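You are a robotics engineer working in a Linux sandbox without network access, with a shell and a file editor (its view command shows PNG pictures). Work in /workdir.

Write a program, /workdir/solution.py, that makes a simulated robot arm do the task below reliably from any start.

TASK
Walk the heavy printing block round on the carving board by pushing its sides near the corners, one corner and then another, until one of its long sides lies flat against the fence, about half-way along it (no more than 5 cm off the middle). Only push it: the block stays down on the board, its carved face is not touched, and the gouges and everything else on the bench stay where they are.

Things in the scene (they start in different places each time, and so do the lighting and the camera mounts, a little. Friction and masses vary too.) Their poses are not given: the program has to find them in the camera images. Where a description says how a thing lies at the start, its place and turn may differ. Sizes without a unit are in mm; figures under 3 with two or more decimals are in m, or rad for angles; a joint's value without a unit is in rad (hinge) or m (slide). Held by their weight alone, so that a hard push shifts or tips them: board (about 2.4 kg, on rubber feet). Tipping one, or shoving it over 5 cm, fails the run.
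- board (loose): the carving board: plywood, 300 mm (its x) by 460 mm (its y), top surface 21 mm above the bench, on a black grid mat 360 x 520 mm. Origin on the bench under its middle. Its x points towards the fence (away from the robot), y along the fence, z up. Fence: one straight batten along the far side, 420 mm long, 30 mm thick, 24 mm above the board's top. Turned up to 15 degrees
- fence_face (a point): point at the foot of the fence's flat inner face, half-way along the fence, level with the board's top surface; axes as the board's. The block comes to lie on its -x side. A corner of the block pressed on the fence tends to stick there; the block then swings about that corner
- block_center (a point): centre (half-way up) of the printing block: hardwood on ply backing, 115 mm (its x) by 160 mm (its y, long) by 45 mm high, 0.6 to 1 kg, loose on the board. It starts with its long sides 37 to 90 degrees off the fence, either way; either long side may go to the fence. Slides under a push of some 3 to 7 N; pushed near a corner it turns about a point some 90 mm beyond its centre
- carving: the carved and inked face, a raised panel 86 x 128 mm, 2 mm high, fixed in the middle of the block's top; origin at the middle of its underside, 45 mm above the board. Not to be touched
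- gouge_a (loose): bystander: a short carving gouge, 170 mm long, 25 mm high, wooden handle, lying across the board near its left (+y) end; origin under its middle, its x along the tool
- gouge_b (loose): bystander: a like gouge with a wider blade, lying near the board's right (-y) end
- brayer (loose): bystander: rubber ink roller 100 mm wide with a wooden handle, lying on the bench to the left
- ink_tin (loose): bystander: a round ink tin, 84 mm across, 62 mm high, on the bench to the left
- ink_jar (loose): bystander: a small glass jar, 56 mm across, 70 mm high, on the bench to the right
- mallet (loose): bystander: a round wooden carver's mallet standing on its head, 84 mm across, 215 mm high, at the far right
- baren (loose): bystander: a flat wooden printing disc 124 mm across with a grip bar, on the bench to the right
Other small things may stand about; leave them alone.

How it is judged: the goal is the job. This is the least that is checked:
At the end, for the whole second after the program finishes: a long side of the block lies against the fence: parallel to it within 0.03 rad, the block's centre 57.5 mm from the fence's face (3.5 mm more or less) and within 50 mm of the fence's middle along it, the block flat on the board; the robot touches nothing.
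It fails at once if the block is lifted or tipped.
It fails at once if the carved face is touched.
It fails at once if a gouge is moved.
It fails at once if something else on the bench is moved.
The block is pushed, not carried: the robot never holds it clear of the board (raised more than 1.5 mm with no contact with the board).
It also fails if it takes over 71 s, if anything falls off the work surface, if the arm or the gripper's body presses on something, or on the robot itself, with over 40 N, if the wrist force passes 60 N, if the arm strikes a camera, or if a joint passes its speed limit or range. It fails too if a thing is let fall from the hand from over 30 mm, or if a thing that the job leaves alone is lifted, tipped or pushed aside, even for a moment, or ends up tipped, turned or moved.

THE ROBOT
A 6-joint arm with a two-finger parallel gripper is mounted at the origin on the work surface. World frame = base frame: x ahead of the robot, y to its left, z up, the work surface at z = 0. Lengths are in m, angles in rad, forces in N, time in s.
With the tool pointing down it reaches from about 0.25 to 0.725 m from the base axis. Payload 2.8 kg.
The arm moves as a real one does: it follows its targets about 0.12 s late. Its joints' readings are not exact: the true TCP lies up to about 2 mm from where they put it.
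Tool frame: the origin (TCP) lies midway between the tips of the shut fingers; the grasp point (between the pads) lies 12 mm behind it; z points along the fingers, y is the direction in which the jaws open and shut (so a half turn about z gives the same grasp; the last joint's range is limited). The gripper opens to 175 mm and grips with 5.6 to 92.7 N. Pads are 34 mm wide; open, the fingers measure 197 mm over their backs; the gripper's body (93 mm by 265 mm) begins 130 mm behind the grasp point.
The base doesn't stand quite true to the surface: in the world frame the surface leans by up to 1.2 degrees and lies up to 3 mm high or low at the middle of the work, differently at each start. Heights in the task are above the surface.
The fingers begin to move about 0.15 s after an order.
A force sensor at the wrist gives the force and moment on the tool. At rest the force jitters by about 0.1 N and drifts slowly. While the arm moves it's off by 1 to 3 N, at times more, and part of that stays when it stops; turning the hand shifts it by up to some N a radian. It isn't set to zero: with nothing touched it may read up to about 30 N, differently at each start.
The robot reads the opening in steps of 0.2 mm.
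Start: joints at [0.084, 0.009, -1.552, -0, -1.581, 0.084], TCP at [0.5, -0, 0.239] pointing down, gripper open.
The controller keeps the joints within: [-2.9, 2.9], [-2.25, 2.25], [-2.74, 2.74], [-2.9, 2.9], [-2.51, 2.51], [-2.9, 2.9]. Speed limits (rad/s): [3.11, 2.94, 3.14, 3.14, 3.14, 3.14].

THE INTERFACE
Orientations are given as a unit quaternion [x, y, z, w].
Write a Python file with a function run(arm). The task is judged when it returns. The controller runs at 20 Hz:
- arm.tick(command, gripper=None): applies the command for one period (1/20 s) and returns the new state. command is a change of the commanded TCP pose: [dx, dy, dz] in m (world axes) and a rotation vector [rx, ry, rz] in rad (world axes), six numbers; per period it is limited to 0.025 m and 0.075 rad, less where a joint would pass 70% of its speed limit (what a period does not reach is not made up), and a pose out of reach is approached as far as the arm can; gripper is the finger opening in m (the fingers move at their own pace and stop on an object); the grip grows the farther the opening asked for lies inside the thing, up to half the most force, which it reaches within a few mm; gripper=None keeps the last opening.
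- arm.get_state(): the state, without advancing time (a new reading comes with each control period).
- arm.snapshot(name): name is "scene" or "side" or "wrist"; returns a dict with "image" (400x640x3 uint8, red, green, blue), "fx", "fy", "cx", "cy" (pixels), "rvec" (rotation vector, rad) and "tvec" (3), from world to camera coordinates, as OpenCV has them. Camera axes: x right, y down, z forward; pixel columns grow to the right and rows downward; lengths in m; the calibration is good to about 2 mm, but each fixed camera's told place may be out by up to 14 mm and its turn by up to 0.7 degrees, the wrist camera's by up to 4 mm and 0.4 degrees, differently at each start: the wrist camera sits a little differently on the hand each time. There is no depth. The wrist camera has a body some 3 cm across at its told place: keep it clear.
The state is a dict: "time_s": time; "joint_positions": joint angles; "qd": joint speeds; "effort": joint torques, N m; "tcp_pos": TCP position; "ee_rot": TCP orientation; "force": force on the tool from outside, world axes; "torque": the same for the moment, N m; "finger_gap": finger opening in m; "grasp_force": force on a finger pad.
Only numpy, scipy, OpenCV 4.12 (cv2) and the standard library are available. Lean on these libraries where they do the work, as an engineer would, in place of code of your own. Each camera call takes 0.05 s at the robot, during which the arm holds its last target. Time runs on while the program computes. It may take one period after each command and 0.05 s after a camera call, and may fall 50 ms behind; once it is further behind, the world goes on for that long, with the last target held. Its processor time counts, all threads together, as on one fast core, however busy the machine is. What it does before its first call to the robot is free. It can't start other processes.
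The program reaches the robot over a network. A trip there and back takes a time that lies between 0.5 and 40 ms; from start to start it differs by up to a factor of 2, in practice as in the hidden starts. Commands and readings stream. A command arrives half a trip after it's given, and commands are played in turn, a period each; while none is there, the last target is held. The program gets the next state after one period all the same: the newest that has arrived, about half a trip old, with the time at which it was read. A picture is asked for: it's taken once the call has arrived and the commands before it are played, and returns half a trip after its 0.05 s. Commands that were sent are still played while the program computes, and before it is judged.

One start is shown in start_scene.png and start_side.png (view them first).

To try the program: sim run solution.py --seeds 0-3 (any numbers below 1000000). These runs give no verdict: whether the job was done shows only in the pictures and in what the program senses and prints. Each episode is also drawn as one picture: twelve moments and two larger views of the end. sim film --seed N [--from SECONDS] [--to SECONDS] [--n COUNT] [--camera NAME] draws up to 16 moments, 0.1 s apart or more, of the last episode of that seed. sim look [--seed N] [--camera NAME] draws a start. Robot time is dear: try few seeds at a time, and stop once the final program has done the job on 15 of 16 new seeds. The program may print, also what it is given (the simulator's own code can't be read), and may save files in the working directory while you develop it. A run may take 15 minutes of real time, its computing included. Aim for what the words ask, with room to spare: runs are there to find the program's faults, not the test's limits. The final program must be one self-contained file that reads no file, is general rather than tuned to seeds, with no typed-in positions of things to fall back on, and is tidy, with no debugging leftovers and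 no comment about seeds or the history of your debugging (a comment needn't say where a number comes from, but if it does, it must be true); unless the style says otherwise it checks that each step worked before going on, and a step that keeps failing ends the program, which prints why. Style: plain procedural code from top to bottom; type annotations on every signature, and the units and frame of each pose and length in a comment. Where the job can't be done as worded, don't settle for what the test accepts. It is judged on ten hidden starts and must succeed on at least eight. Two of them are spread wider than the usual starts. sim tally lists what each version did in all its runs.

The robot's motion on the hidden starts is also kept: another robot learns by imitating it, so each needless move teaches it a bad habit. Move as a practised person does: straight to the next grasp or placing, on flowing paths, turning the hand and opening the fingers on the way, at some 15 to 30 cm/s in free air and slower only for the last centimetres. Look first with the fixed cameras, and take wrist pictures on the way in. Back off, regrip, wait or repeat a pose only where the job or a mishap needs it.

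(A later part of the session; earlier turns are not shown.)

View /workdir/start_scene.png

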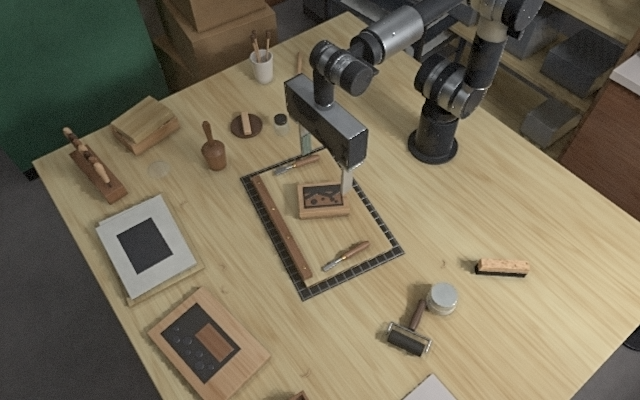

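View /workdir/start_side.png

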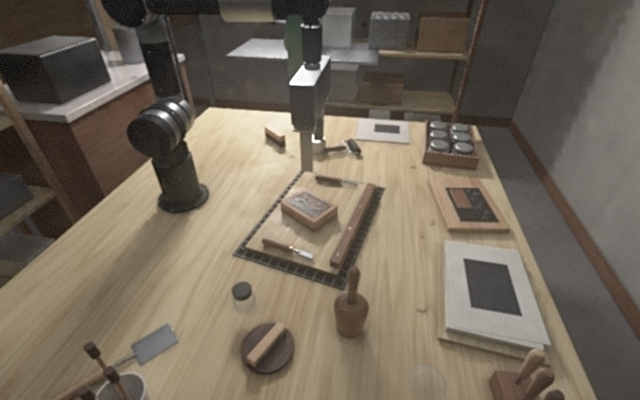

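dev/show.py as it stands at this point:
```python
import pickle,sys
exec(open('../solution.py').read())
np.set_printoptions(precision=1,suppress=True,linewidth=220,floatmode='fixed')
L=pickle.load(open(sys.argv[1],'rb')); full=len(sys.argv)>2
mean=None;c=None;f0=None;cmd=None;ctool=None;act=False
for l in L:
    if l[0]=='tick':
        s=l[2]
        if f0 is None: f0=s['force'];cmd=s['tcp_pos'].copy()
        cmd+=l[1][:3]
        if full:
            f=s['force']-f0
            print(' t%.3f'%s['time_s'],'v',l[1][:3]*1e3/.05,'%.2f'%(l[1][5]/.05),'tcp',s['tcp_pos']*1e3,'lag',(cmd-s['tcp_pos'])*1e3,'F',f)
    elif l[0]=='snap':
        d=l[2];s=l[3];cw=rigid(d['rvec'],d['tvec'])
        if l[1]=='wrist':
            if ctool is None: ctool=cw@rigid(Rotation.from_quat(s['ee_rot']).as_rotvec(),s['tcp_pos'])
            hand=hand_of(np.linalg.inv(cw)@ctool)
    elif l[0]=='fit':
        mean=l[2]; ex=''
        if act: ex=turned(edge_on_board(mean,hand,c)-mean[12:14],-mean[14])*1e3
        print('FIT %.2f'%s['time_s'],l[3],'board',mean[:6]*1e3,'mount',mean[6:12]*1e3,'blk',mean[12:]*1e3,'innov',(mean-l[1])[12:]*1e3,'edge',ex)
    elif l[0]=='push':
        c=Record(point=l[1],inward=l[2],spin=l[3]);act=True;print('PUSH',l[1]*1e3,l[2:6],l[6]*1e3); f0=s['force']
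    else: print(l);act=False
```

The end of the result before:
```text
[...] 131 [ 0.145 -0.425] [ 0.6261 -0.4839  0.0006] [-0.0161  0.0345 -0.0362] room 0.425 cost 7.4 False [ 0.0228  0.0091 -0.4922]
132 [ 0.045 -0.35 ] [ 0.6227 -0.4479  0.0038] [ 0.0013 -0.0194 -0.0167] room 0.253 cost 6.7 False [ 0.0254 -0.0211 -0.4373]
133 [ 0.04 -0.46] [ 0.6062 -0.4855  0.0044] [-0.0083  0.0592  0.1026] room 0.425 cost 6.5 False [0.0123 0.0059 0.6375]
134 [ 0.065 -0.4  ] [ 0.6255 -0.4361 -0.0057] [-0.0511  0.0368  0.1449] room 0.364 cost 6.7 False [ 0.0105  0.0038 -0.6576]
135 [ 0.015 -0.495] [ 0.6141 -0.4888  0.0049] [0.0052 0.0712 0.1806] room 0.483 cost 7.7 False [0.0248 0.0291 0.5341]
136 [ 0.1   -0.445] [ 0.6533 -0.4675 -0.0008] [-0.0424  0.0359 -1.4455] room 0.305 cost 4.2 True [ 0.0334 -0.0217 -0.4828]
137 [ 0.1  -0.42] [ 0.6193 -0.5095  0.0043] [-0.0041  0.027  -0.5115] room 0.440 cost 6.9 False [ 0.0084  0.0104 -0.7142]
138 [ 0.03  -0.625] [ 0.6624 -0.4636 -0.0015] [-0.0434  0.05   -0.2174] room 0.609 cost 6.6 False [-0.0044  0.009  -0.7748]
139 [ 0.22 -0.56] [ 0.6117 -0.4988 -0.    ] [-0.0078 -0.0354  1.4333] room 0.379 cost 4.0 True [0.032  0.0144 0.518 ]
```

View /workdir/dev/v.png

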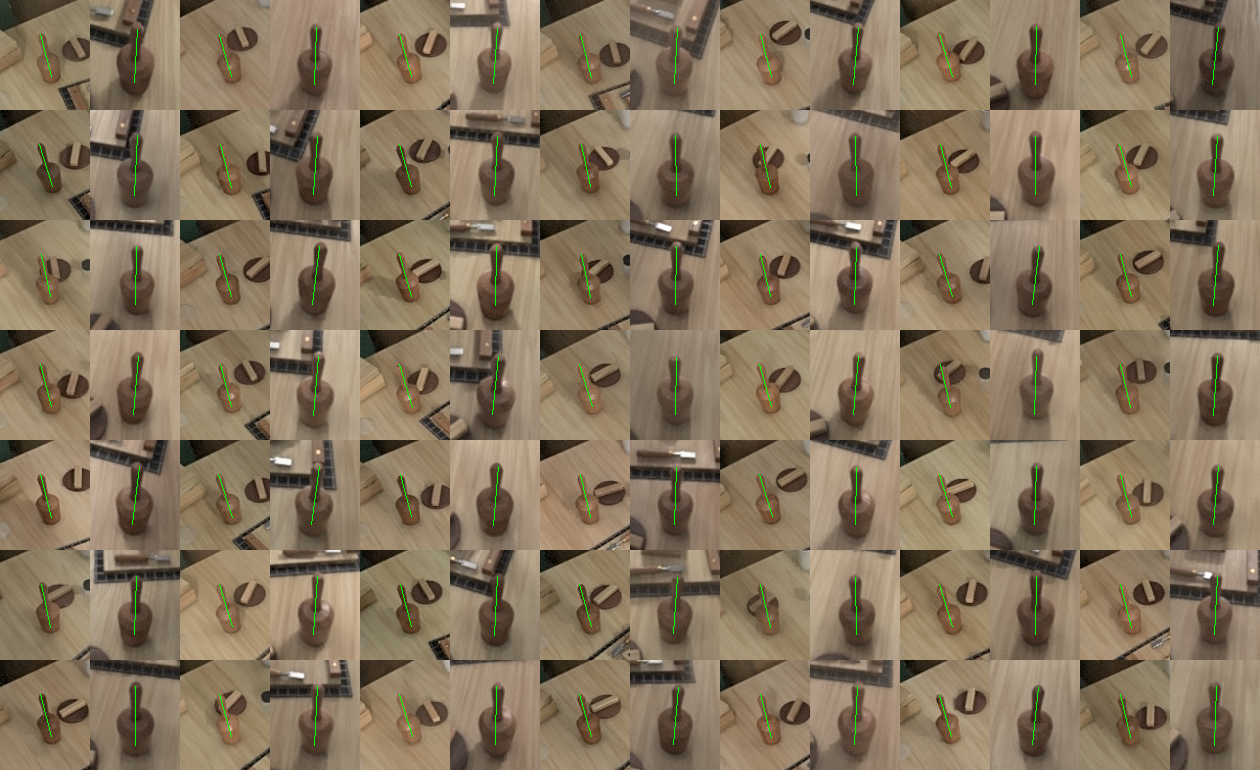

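```bash
cd /workdir; rm dev/log/*; sim run dev/dbg.py --seeds 11,108,113,102,130,13 | grep -v drawn
```

```text
seed 11: ran (8.31 s, 0.22 s of it while the program computed)
  peaks (forces smoothed over 0.04 s; joint_speed as a share of its limit): {'wrist_N': 20.47, 'joint_speed': 0.46}
  printed:
    push [-1.  0.] 1 0.136 True 0.018 from [0.007 0.01  1.495] plan [ 0.027 -0.046  2.505] got [ 0.063 -0.036  3.144] 6.2
    Done in 1 pushes: gap -0.2 mm, skew -0.001 rad, -35 mm off the fence's middle.
    /workdir/dev/log/448_981.pkl
seed 108: ran (7.58 s, 0.27 s of it while the program computed)
  peaks (forces smoothed over 0.04 s; joint_speed as a share of its limit): {'wrist_N': 15.17, 'joint_speed': 0.39}
  printed:
    push [1. 0.] -1 0.176 True 0.018 from [-0.017 -0.056  1.119] plan [ 0.054 -0.019 -0.166] got [ 0.069 -0.028  0.038] 5.5
    Done in 1 pushes: gap -0.3 mm, skew -0.000 rad, -30 mm off the fence's middle.
    /workdir/dev/log/500_966.pkl
seed 113: ran (7.96 s, 0.33 s of it while the program computed)
  peaks (forces smoothed over 0.04 s; joint_speed as a share of its limit): {'wrist_N': 19.66, 'joint_speed': 0.43}
  printed:
    push [1. 0.] -1 0.184 True 0.018 from [-0.003 -0.059  1.249] plan [ 0.059 -0.012 -0.117] got [ 0.069 -0.027  0.038] 5.8
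    Done in 1 pushes: gap -0.2 mm, skew -0.000 rad, -29 mm off the fence's middle.
    /workdir/dev/log/476_892.pkl
seed 102: ran (8.98 s, 0.26 s of it while the program computed)
  peaks (forces smoothed over 0.04 s; joint_speed as a share of its limit): {'wrist_N': 16.96, 'joint_speed': 0.47}
  printed:
    push [0. 1.] -1 0.08 False 0.034 from [-0.001 -0.072 -0.107] plan [ 0.022 -0.019 -0.549] got [ 0.02  -0.022 -0.559] 3.5
    push [1. 0.] 1 0.032 True 0.018 from [ 0.02  -0.022 -0.559] plan [ 0.04  -0.025 -0.356] got [ 0.068 -0.015 -0.033] 6.9
    Done in 2 pushes: gap -0.5 mm, skew 0.000 rad, -13 mm off the fence's middle.
    /workdir/dev/log/542_043.pkl
seed 130: ran (9.07 s, 0.19 s of it while the program computed)
  peaks (forces smoothed over 0.04 s; joint_speed as a share of its limit): {'wrist_N': 21.1, 'joint_speed': 0.46}
  printed:
    push [0. 1.] -1 0.04 False 0.018 from [-0.038 -0.048 -0.749] plan [-0.004 -0.031 -0.839] got [-0.001 -0.03  -0.866] 3.1
    push [1. 0.] 1 0.056 True 0.018 from [-0.001 -0.03  -0.866] plan [ 0.033 -0.044 -0.512] got [ 0.066 -0.03  -0.018] 7.0
    Done in 2 pushes: gap -0.6 mm, skew 0.000 rad, -28 mm off the fence's middle.
    /workdir/dev/log/488_025.pkl
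seed 13: ran (10.57 s, 0.19 s of it while the program computed)
  peaks (forces smoothed over 0.04 s; joint_speed as a share of its limit): {'wrist_N': 14.71, 'joint_speed': 0.46}
  printed:
    push [ 0. -1.] 1 0.024 False 0.018 from [0.002 0.057 0.529] plan [0.018 0.043 0.617] got [0.017 0.043 0.614] 3.2
    push [ 0. -1.] -1 0.04 False 0.018 from [0.017 0.043 0.614] plan [0.028 0.013 0.424] got [0.025 0.016 0.431] 5.1
    push [1. 0.] -1 0.04 True 0.018 from [0.025 0.016 0.431] plan [0.051 0.016 0.178] got [0.066 0.011 0.015] 8.5
    Done in 3 pushes: gap -0.5 mm, skew -0.001 rad, 9 mm off the fence's middle.
    /workdir/dev/log/492_173.pkl
6 run
```

```bash
cd /workdir/dev; for f in 448_981 476_892 488_025; do echo == $f; python3 show.py log/$f.pkl 1 | tail -62 | head -49| sed 's/board.*blk/blk/'; done
```

```text
== 448_981
FIT 3.99 (19, 45) blk [  11.9  -28.8 2146.2] innov [-0.3  1.2  0.6] edge [56.4 59.6]
 t4.042 v [ 16.7 -69.5   5.1] 0.53 tcp [379.9 -30.8  35.4] lag [ 1.3 -4.9  0.7] F [-0.1  0.9  0.2]
 t4.092 v [ 18.2 -69.3   1.6] 0.52 tcp [380.2 -32.9  35.4] lag [ 1.9 -6.3  0.7] F [-0.7  0.0 -0.3]
 t4.142 v [ 19.8 -68.9   1.1] 0.52 tcp [380.8 -35.4  35.6] lag [ 2.3 -7.2  0.6] F [-1.9  0.9 -1.8]
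 t4.192 v [ 21.5 -68.4   1.1] 0.52 tcp [381.5 -38.4  35.7] lag [ 2.7 -7.6  0.5] F [-1.6  1.1 -1.3]
 t4.242 v [ 23.2 -67.8   1.1] 0.52 tcp [382.3 -41.7  35.8] lag [ 3.1 -7.8  0.5] F [-0.9  1.8 -1.0]
 t4.292 v [ 25.0 -67.2   1.1] 0.52 tcp [383.1 -45.1  35.9] lag [ 3.5 -7.7  0.4] F [-0.8  1.4 -1.7]
 t4.342 v [ 26.7 -66.5   1.1] 0.52 tcp [384.0 -48.5  36.0] lag [ 4.0 -7.7  0.4] F [-0.2  0.6 -0.5]
FIT 4.39 (21, 45) blk [  16.8  -37.6 2323.8] innov [0.0 0.0 1.1] edge [56.3 59.6]
 t4.442 v [ 29.9 -64.9   0.2] 0.54 tcp [385.6 -54.4  36.0] lag [ 3.8 -5.0  0.4] F [-0.5  1.1  0.6]
 t4.492 v [ 32.7 -63.3   1.1] 0.53 tcp [386.2 -56.5  36.0] lag [ 4.8 -6.0  0.5] F [-0.9  1.0  1.0]
 t4.542 v [ 34.9 -61.9   1.1] 0.52 tcp [387.2 -58.9  36.1] lag [ 5.6 -6.7  0.5] F [-1.9  2.2  0.3]
 t4.592 v [ 36.9 -60.7   1.1] 0.52 tcp [388.6 -61.7  36.2] lag [ 6.0 -7.0  0.4] F [-1.2  0.9 -0.1]
 t4.642 v [ 38.7 -59.5   1.1] 0.52 tcp [390.3 -64.7  36.2] lag [ 6.3 -7.0  0.4] F [-1.6  0.9  0.3]
 t4.692 v [ 43.7 -53.8   1.0] 0.63 tcp [392.1 -67.7  36.3] lag [ 6.7 -6.7  0.4] F [-1.7  0.0 -0.6]
 t4.742 v [ 47.0 -49.9   1.0] 0.74 tcp [393.8 -70.6  36.3] lag [ 7.3 -6.2  0.5] F [-4.4  0.5 -0.2]
FIT 4.79 (19, 45) blk [  23.8  -45.2 2503.7] innov [-0.2  0.1  3.4] edge [56.2 59.4]
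 t4.842 v [ 50.2 -46.0  -2.8] 0.76 tcp [396.6 -75.5  36.1] lag [ 7.0 -3.6  0.5] F [-4.6 -1.9  3.1]
 t4.892 v [ 52.7 -42.5   1.0] 0.78 tcp [397.8 -77.1  36.0] lag [ 8.5 -4.2  0.7] F [-5.7 -1.8  2.0]
 t4.942 v [ 55.0 -39.3   0.9] 0.78 tcp [399.5 -78.8  36.0] lag [ 9.5 -4.4  0.7] F [-3.6 -2.4  0.7]
 t4.992 v [ 57.0 -36.2   0.9] 0.75 tcp [402.2 -80.7  36.1] lag [ 9.7 -4.3  0.6] F [-3.1 -3.1  0.8]
 t5.042 v [ 58.8 -33.3   0.9] 0.73 tcp [405.2 -82.6  36.2] lag [ 9.6 -4.1  0.5] F [-3.8 -2.7  1.4]
 t5.092 v [ 60.3 -30.6   0.8] 0.70 tcp [408.2 -84.5  36.3] lag [ 9.7 -3.8  0.5] F [-4.9 -1.6  1.2]
 t5.142 v [ 61.6 -28.0   0.8] 0.68 tcp [411.1 -86.2  36.4] lag [ 9.8 -3.4  0.5] F [-3.5 -1.1  1.6]
FIT 5.20 (16, 44) blk [  33.6  -46.8 2748.9] innov [-2.3 -4.5  7.8] edge [55.9 53.9]
 t5.250 v [ 63.8 -24.0  -0.7] 0.50 tcp [416.9 -89.1  36.3] lag [ 7.2 -1.7  0.5] F [-1.5 -2.1  2.5]
 t5.300 v [ 63.9 -23.0   0.8] 0.58 tcp [418.6 -89.9  36.3] lag [ 8.7 -2.1  0.5] F [-3.6 -2.4  2.0]
 t5.350 v [ 64.3 -21.4   0.7] 0.60 tcp [420.8 -90.7  36.4] lag [ 9.7 -2.3  0.5] F [-2.5 -0.7  0.4]
 t5.400 v [ 64.9 -19.4   0.7] 0.61 tcp [423.8 -91.7  36.6] lag [ 9.9 -2.3  0.4] F [-1.5 -1.4  0.8]
 t5.450 v [ 65.5 -17.3   0.7] 0.60 tcp [427.1 -92.8  36.6] lag [ 9.9 -2.1  0.3] F [-1.2 -1.1 -0.1]
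 t5.500 v [ 61.5 -14.5   0.6] 0.57 tcp [430.4 -93.7  36.7] lag [ 9.7 -1.8  0.3] F [-0.5 -1.1 -0.1]
 t5.550 v [ 54.4 -11.6   0.5] 0.52 tcp [433.6 -94.6  36.7] lag [ 9.2 -1.5  0.4] F [-0.6 -0.6  0.8]
 t5.600 v [47.2 -9.1  0.4] 0.46 tcp [436.7 -95.4  36.7] lag [ 8.5 -1.2  0.4] F [-1.7 -1.7  1.2]
FIT 5.65 (17, 44) blk [  49.7  -40.2 3014.2] innov [-1.3  0.6 25.6] edge [55.6 53.1]
 t5.700 v [38.1 -3.1  3.1] 0.41 tcp [441.6 -96.5  36.6] lag [ 5.5 -0.3  0.6] F [-1.6 -3.0  2.0]
 t5.750 v [30.8 -3.0  0.3] 0.31 tcp [443.0 -96.8  36.6] lag [ 5.6 -0.2  0.6] F [-2.1 -2.8  2.1]
 t5.800 v [22.8 -2.9  0.2] 0.24 tcp [444.5 -96.9  36.7] lag [ 5.3 -0.1  0.5] F [-1.0 -2.5  0.0]
 t5.850 v [14.2 -2.5  0.1] 0.18 tcp [445.9 -97.1  36.8] lag [ 4.5 -0.1  0.4] F [-0.9 -2.1  0.1]
 t5.900 v [14.3 -1.9  0.1] 0.15 tcp [447.3 -97.3  36.9] lag [ 3.9 -0.0  0.3] F [-0.3 -1.0  0.0]
 t5.950 v [14.4 -1.5  0.1] 0.13 tcp [448.6 -97.4  37.1] lag [3.3 0.1 0.2] F [-0.3 -1.1 -0.3]
 t6.000 v [14.5 -1.3  0.1] 0.12 tcp [449.7 -97.6  37.3] lag [ 2.9  0.1 -0.0] F [-0.6 -1.1 -0.6]
 t6.050 v [14.5 -1.2  0.1] 0.12 tcp [450.8 -97.7  37.5] lag [ 2.6  0.2 -0.2] F [-0.7 -1.3 -0.4]
 t6.100 v [14.5 -1.0  0.1] 0.12 tcp [451.7 -97.8  37.6] lag [ 2.3  0.3 -0.3] F [-1.1 -1.1  0.2]
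 t6.150 v [14.5 -0.9  0.1] 0.11 tcp [452.4 -97.9  37.6] lag [ 2.4  0.3 -0.3] F [-7.7 -1.5  1.8]
 t6.200 v [14.7  0.2  0.1] 0.06 tcp [452.5 -98.0  37.4] lag [ 3.1  0.4 -0.2] F [-13.0  -2.7  10.0]
('end', True)
FIT 6.25 (28, 44) blk [  62.7  -35.8 3141.6] innov [ 2.0  1.4 22.0] edge 
 t6.300 v [-11.1  -2.2  -0.0] 0.00 tcp [452.5 -98.2  37.4] lag [ 2.5  0.5 -0.2] F [-15.9  -2.8  12.5]
 t6.350 v [-33.3  -6.6  -0.1] 0.00 tcp [452.5 -98.2  37.4] lag [ 0.9  0.2 -0.1] F [-16.1  -3.1  12.7]
== 476_892
 t3.583 v [10.4 70.4 -0.0] -0.51 tcp [ 400.4 -171.5   39.8] lag [ 0.5  8.2 -0.3] F [-1.2 -4.0  2.8]
 t3.633 v [12.2 70.1 -0.0] -0.51 tcp [ 400.9 -168.2   39.8] lag [ 0.6  8.4 -0.3] F [-1.3 -3.7  2.8]
 t3.683 v [14.0 69.8 -0.1] -0.51 tcp [ 401.4 -164.7   39.9] lag [ 0.8  8.4 -0.3] F [-0.7 -2.6  1.9]
 t3.733 v [15.8 69.4 -0.1] -0.51 tcp [ 402.1 -161.2   39.9] lag [ 0.9  8.3 -0.3] F [-0.6 -2.1  3.0]
FIT 3.79 (22, 45) blk [ 14.7 -33.6 778.2] innov [ 0.2 -0.3 -1.9] edge [-58.6  59.0]
 t3.842 v [17.6 69.0 -1.5] -0.51 tcp [ 403.5 -154.7   39.9] lag [ 0.4  5.3 -0.5] F [-1.2 -1.4  2.1]
 t3.892 v [19.3 68.5 -0.1] -0.51 tcp [ 404.0 -152.6   39.9] lag [ 0.9  6.6 -0.4] F [-2.2 -1.4  3.5]
 t3.942 v [21.1 68.0 -0.1] -0.51 tcp [ 404.6 -150.1   39.8] lag [ 1.3  7.5 -0.4] F [-2.8 -2.0  2.5]
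 t3.992 v [22.8 67.4 -0.1] -0.51 tcp [ 405.4 -147.1   39.8] lag [ 1.7  7.9 -0.3] F [-1.0 -1.2  3.2]
 t4.042 v [24.5 66.8 -0.1] -0.51 tcp [ 406.4 -143.9   39.8] lag [ 1.9  8.0 -0.3] F [-0.7 -0.3  3.0]
 t4.092 v [26.2 66.2 -0.2] -0.51 tcp [ 407.5 -140.5   39.8] lag [ 2.1  8.0 -0.3] F [-2.0 -1.6  2.9]
 t4.142 v [27.9 65.5 -0.2] -0.51 tcp [ 408.6 -137.2   39.8] lag [ 2.3  7.9 -0.3] F [-2.5 -2.5  2.8]
FIT 4.19 (14, 46) blk [ 24.0 -26.3 598.4] innov [ 0.1 -0.1 -1.6] edge [-58.5  59.0]
 t4.242 v [30.2 64.4  2.4] -0.51 tcp [ 410.6 -131.2   39.8] lag [ 1.9  5.1 -0.2] F [-0.6 -1.8  3.2]
 t4.292 v [32.1 63.3 -0.2] -0.51 tcp [ 411.3 -129.0   39.8] lag [ 2.8  6.1 -0.2] F [-0.6 -2.4  1.8]
 t4.342 v [33.9 62.4 -0.2] -0.51 tcp [ 412.1 -126.5   39.8] lag [ 3.7  6.7 -0.2] F [-0.1 -3.0  1.8]
 t4.392 v [35.6 61.4 -0.2] -0.51 tcp [ 413.1 -123.7   39.8] lag [ 4.5  7.0 -0.2] F [-2.2 -0.7  2.3]
 t4.442 v [37.2 60.4 -0.2] -0.51 tcp [ 414.6 -120.7   39.8] lag [ 4.9  7.0 -0.3] F [-1.7 -1.8  1.5]
 t4.492 v [38.8 59.4 -0.2] -0.51 tcp [ 416.2 -117.6   39.8] lag [ 5.2  6.9 -0.3] F [-2.8 -2.3  1.2]
 t4.542 v [40.3 58.4 -0.3] -0.51 tcp [ 418.0 -114.5   39.8] lag [ 5.4  6.7 -0.3] F [-2.8 -3.0  1.3]
FIT 4.59 (10, 46) blk [ 33.1 -20.6 419.6] innov [ 0.1 -0.2 -1.9] edge [-58.4  59.0]
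 t4.642 v [46.4 51.2  2.0] -0.53 tcp [ 421.3 -109.2   39.8] lag [ 4.4  4.0 -0.2] F [-1.9 -1.0  2.2]
 t4.692 v [49.9 46.8 -0.3] -0.57 tcp [ 422.6 -107.4   39.8] lag [ 5.6  4.5 -0.2] F [-2.8 -0.2  2.5]
 t4.742 v [52.6 43.2 -0.3] -0.59 tcp [ 424.3 -105.5   39.8] lag [ 6.6  4.7 -0.3] F [-2.2 -0.8  0.7]
 t4.792 v [54.8 40.2 -0.3] -0.60 tcp [ 426.4 -103.4   39.8] lag [ 7.2  4.6 -0.3] F [-2.7 -1.8 -0.2]
 t4.842 v [56.5 37.5 -0.4] -0.60 tcp [ 428.7 -101.2   39.8] lag [ 7.7  4.4 -0.3] F [-0.6 -0.4  1.3]
 t4.892 v [58.0 35.2 -0.4] -0.59 tcp [431.3 -99.1  39.8] lag [ 8.1  4.0 -0.3] F [-3.1  1.2  1.5]
 t4.942 v [59.3 32.9 -0.4] -0.58 tcp [433.9 -97.2  39.7] lag [ 8.3  3.7 -0.3] F [-2.0  0.3  0.9]
FIT 5.00 (10, 46) blk [ 45.9 -20.2 241.7] innov [0.4 0.3 7.0] edge [-58.5  59.0]
 t5.050 v [60.4 30.9 -0.8] -0.58 tcp [439.1 -93.9  39.6] lag [ 6.2  2.0 -0.2] F [-2.0  0.2  2.3]
 t5.100 v [57.5 27.4 -0.4] -0.55 tcp [440.8 -92.9  39.5] lag [ 7.4  2.3 -0.1] F [-3.7  0.9  2.9]
 t5.150 v [51.2 23.0 -0.3] -0.49 tcp [442.9 -91.8  39.6] lag [ 7.9  2.4 -0.2] F [-2.3  0.7  1.7]
 t5.200 v [44.6 19.0 -0.3] -0.44 tcp [445.3 -90.6  39.6] lag [ 7.6  2.2 -0.2] F [-1.1  1.0  1.4]
 t5.250 v [37.7 15.4 -0.2] -0.37 tcp [447.8 -89.5  39.5] lag [ 7.0  1.8 -0.2] F [-1.0  0.8  1.6]
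 t5.300 v [30.4 12.1 -0.2] -0.31 tcp [450.1 -88.5  39.5] lag [ 6.2  1.4 -0.1] F [-1.9  0.6  2.0]
 t5.350 v [22.8  9.1 -0.1] -0.25 tcp [452.1 -87.6  39.5] lag [ 5.4  1.0 -0.1] F [-2.5  0.9  2.0]
 t5.400 v [15.0  5.0 -0.1] -0.12 tcp [453.8 -86.9  39.5] lag [ 4.5  0.6 -0.1] F [-1.7  0.1  2.0]
 t5.450 v [13.8  4.7 -0.1] -0.12 tcp [455.1 -86.4  39.5] lag [ 3.9  0.3 -0.1] F [-1.9  1.1  2.2]
 t5.500 v [13.9  4.5 -0.1] -0.11 tcp [456.2 -86.1  39.5] lag [ 3.4  0.2 -0.2] F [-1.0  1.0 -0.1]
 t5.550 v [13.9  4.4 -0.1] -0.11 tcp [457.2 -85.9  39.5] lag [ 3.1  0.2 -0.2] F [-0.9  1.1 -0.7]
 t5.600 v [14.1  3.9 -0.1] -0.09 tcp [458.2 -85.7  39.6] lag [ 2.9  0.2 -0.3] F [-0.9  0.9 -0.8]
 t5.650 v [14.9  2.1 -0.1] 0.01 tcp [459.3 -85.6  39.6] lag [ 2.5  0.2 -0.3] F [-0.7  0.9 -1.5]
 t5.700 v [13.5  5.4 -0.1] -0.17 tcp [460.3 -85.5  39.7] lag [ 2.1  0.4 -0.4] F [-1.0  0.6 -1.7]
 t5.750 v [15.9 -0.4 -0.1] 0.13 tcp [461.2 -85.3  39.8] lag [ 2.0  0.2 -0.4] F [-0.3  0.8 -2.0]
 t5.800 v [12.9  7.0 -0.1] -0.25 tcp [461.4 -85.2  39.6] lag [ 2.5  0.5 -0.3] F [-11.1  -1.1   7.1]
('end', True)
FIT 5.85 (16, 47) blk [ 62.8 -29.4  -0.2] innov [-1.4 -0.4 -7.1] edge 
 t5.900 v [-11.3  -0.5   0.1] 0.00 tcp [461.4 -85.1  39.6] lag [ 1.9  0.2 -0.2] F [-14.9  -2.0  11.8]
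 t5.950 v [-33.9  -1.6   0.2] 0.00 tcp [461.4 -85.0  39.5] lag [ 0.3  0.1 -0.2] F [-14.9  -2.2  11.9]
== 488_025
 t4.758 v [ 30.7 -61.4  -0.2] 0.32 tcp [396.9  25.1  40.8] lag [ 3.7 -6.7 -1.0] F [ 0.1 -0.9  0.4]
 t4.808 v [ 30.0 -61.7  -0.2] 0.38 tcp [398.4  22.4  40.8] lag [ 3.6 -7.1 -1.0] F [-2.7 -0.7  0.9]
 t4.858 v [ 30.3 -61.6  -0.2] 0.41 tcp [399.8  19.4  40.8] lag [ 3.8 -7.2 -0.9] F [-2.6  1.5  1.6]
 t4.908 v [ 31.0 -61.3  -0.2] 0.43 tcp [401.1  16.3  40.7] lag [ 4.1 -7.1 -0.9] F [-2.5  0.5  1.7]
 t4.958 v [ 32.0 -60.8  -0.2] 0.44 tcp [402.6  13.2  40.7] lag [ 4.2 -7.1 -0.9] F [-2.6 -0.0  1.7]
 t5.008 v [ 33.2 -60.2  -0.2] 0.44 tcp [404.1  10.1  40.7] lag [ 4.3 -7.0 -0.9] F [-3.3  0.5  1.7]
FIT 5.07 (22, 40) blk [   6.3  -35.0 -763.8] innov [-1.1  0.4  2.6] edge [-57.0 -58.3]
 t5.117 v [ 34.7 -59.4  -0.2] 0.42 tcp [407.1   4.4  40.6] lag [ 3.0 -4.3 -0.8] F [-1.6  0.9  3.0]
 t5.167 v [ 35.7 -58.8  -0.2] 0.44 tcp [408.0   2.6  40.6] lag [ 4.0 -5.4 -0.8] F [-2.7  1.0  2.5]
 t5.217 v [ 36.9 -58.0  -0.2] 0.45 tcp [409.2   0.4  40.6] lag [ 4.6 -6.2 -0.9] F [-2.0  0.3  2.2]
 t5.267 v [ 38.1 -57.2  -0.2] 0.45 tcp [410.8  -2.1  40.6] lag [ 4.8 -6.5 -0.9] F [-2.7 -0.4  1.1]
 t5.317 v [ 39.3 -56.4  -0.2] 0.45 tcp [412.7  -4.8  40.6] lag [ 5.0 -6.6 -0.9] F [-1.6 -0.2  0.2]
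 t5.367 v [ 40.6 -55.5  -0.2] 0.45 tcp [414.5  -7.7  40.6] lag [ 5.1 -6.5 -0.8] F [-1.5 -0.1 -0.3]
 t5.417 v [ 41.8 -54.6  -0.2] 0.45 tcp [416.5 -10.5  40.5] lag [ 5.3 -6.4 -0.8] F [-0.8  0.0  0.2]
FIT 5.47 (20, 40) blk [  20.6  -41.0 -605.3] innov [-0.0 -0.1  0.3] edge [-57.2 -58.1]
 t5.517 v [ 44.7 -51.8   2.1] 0.46 tcp [420.0 -15.5  40.4] lag [ 4.0 -4.0 -0.6] F [-1.1 -1.2  1.7]
 t5.567 v [ 46.9 -49.5  -0.2] 0.44 tcp [421.2 -17.2  40.4] lag [ 5.1 -4.7 -0.6] F [-1.7 -0.9  1.2]
 t5.617 v [ 45.8 -50.2  -0.2] 0.59 tcp [422.8 -19.2  40.5] lag [ 5.8 -5.3 -0.7] F [-0.4  0.3 -1.6]
 t5.667 v [ 46.0 -49.6  -0.2] 0.69 tcp [425.0 -21.4  40.6] lag [ 6.0 -5.6 -0.8] F [-0.8  0.3 -1.7]
 t5.717 v [ 47.5 -48.0  -0.2] 0.72 tcp [426.8 -23.8  40.5] lag [ 6.5 -5.6 -0.7] F [-6.6 -0.8  2.3]
 t5.767 v [ 49.4 -46.1  -0.2] 0.72 tcp [428.8 -26.3  40.3] lag [ 7.0 -5.4 -0.6] F [-5.8 -1.1  3.0]
 t5.817 v [ 51.2 -44.0  -0.2] 0.70 tcp [431.0 -28.8  40.3] lag [ 7.4 -5.1 -0.5] F [-5.9 -2.0  1.4]
FIT 5.87 (19, 42) blk [  34.4  -42.3 -416.5] innov [-0.4 -0.1  8.0] edge [-57.4 -57.2]
 t5.917 v [ 53.2 -41.9   3.2] 0.67 tcp [435.4 -32.9  40.3] lag [ 5.6 -3.1 -0.3] F [-2.2 -1.3  1.7]
 t5.967 v [ 54.7 -39.8  -0.2] 0.66 tcp [437.1 -34.3  40.3] lag [ 6.7 -3.7 -0.4] F [-3.4 -1.3  1.2]
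 t6.017 v [ 56.2 -37.8  -0.1] 0.64 tcp [439.1 -35.8  40.4] lag [ 7.4 -4.0 -0.5] F [-3.2 -1.0 -0.6]
 t6.067 v [ 57.5 -35.7  -0.1] 0.62 tcp [441.8 -37.5  40.5] lag [ 7.6 -4.1 -0.6] F [-2.5 -0.6  0.1]
 t6.117 v [ 58.8 -33.7  -0.1] 0.61 tcp [444.7 -39.3  40.6] lag [ 7.7 -4.0 -0.7] F [-1.3 -1.2  0.1]
 t6.167 v [ 59.9 -31.7  -0.1] 0.59 tcp [447.6 -41.1  40.6] lag [ 7.8 -3.8 -0.8] F [-1.7 -1.4 -0.3]
 t6.217 v [ 57.9 -28.5  -0.1] 0.56 tcp [450.5 -42.8  40.6] lag [ 7.7 -3.5 -0.7] F [-1.6 -1.2  0.8]
FIT 6.27 (18, 39) blk [  48.2  -35.5 -182.6] innov [-0.6  0.0  2.9] edge [-57.0 -56.8]
 t6.317 v [ 52.0 -23.7  -0.5] 0.48 tcp [455.8 -45.6  40.5] lag [ 5.0 -1.9 -0.6] F [-2.6 -1.6  2.0]
 t6.367 v [ 45.3 -19.9  -0.1] 0.44 tcp [457.6 -46.6  40.5] lag [ 5.5 -1.9 -0.6] F [-2.1 -2.4  1.1]
 t6.417 v [ 38.4 -16.3  -0.1] 0.38 tcp [459.6 -47.4  40.5] lag [ 5.5 -1.9 -0.7] F [-2.1 -2.2 -0.3]
 t6.467 v [ 31.2 -12.9  -0.1] 0.32 tcp [461.6 -48.3  40.6] lag [ 5.0 -1.6 -0.7] F [-1.4 -0.9 -0.9]
 t6.517 v [23.7 -9.8 -0.0] 0.26 tcp [463.6 -49.1  40.5] lag [ 4.2 -1.3 -0.7] F [-0.6 -1.1 -1.2]
 t6.567 v [15.6 -6.8 -0.0] 0.20 tcp [465.2 -49.8  40.5] lag [ 3.3 -1.0 -0.6] F [-1.3 -1.4  0.4]
 t6.617 v [13.5 -5.4 -0.0] 0.15 tcp [466.6 -50.4  40.5] lag [ 2.7 -0.7 -0.6] F [-1.7 -2.1  1.3]
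 t6.667 v [13.7 -5.0 -0.0] 0.13 tcp [467.6 -50.8  40.5] lag [ 2.3 -0.5 -0.6] F [-1.2 -0.8  0.4]
 t6.717 v [13.8 -4.7 -0.0] 0.12 tcp [468.5 -51.1  40.5] lag [ 2.1 -0.5 -0.6] F [-1.2 -1.5  0.0]
 t6.767 v [13.9 -4.5 -0.0] 0.12 tcp [469.3 -51.3  40.5] lag [ 2.0 -0.5 -0.7] F [-0.8 -0.7 -0.3]
 t6.817 v [13.9 -4.4 -0.0] 0.11 tcp [470.1 -51.5  40.5] lag [ 1.9 -0.5 -0.7] F [-1.1 -1.1 -0.8]
 t6.867 v [14.8 -2.3 -0.0] 0.00 tcp [470.9 -51.7  40.5] lag [ 1.8 -0.4 -0.7] F [-0.8 -1.1 -0.6]
 t6.917 v [13.6 -5.1 -0.0] 0.15 tcp [471.6 -51.9  40.5] lag [ 1.9 -0.5 -0.6] F [-5.9 -0.5  1.5]
 t6.967 v [16.1  0.8 -0.0] -0.15 tcp [471.7 -52.0  40.3] lag [ 2.6 -0.3 -0.4] F [-12.4   1.3  10.1]
('end', True)
FIT 7.03 (27, 41) blk [ 63.1 -28.7   0.9] innov [0.8 0.4 3.1] edge 
 t7.075 v [-11.3   0.5   0.0] 0.00 tcp [471.7 -52.1  40.3] lag [ 2.0 -0.2 -0.4] F [-16.1   2.8  13.5]
 t7.125 v [-33.9   1.6   0.0] 0.00 tcp [471.7 -52.1  40.3] lag [ 0.3 -0.1 -0.4] F [-16.0   2.6  13.4]
```

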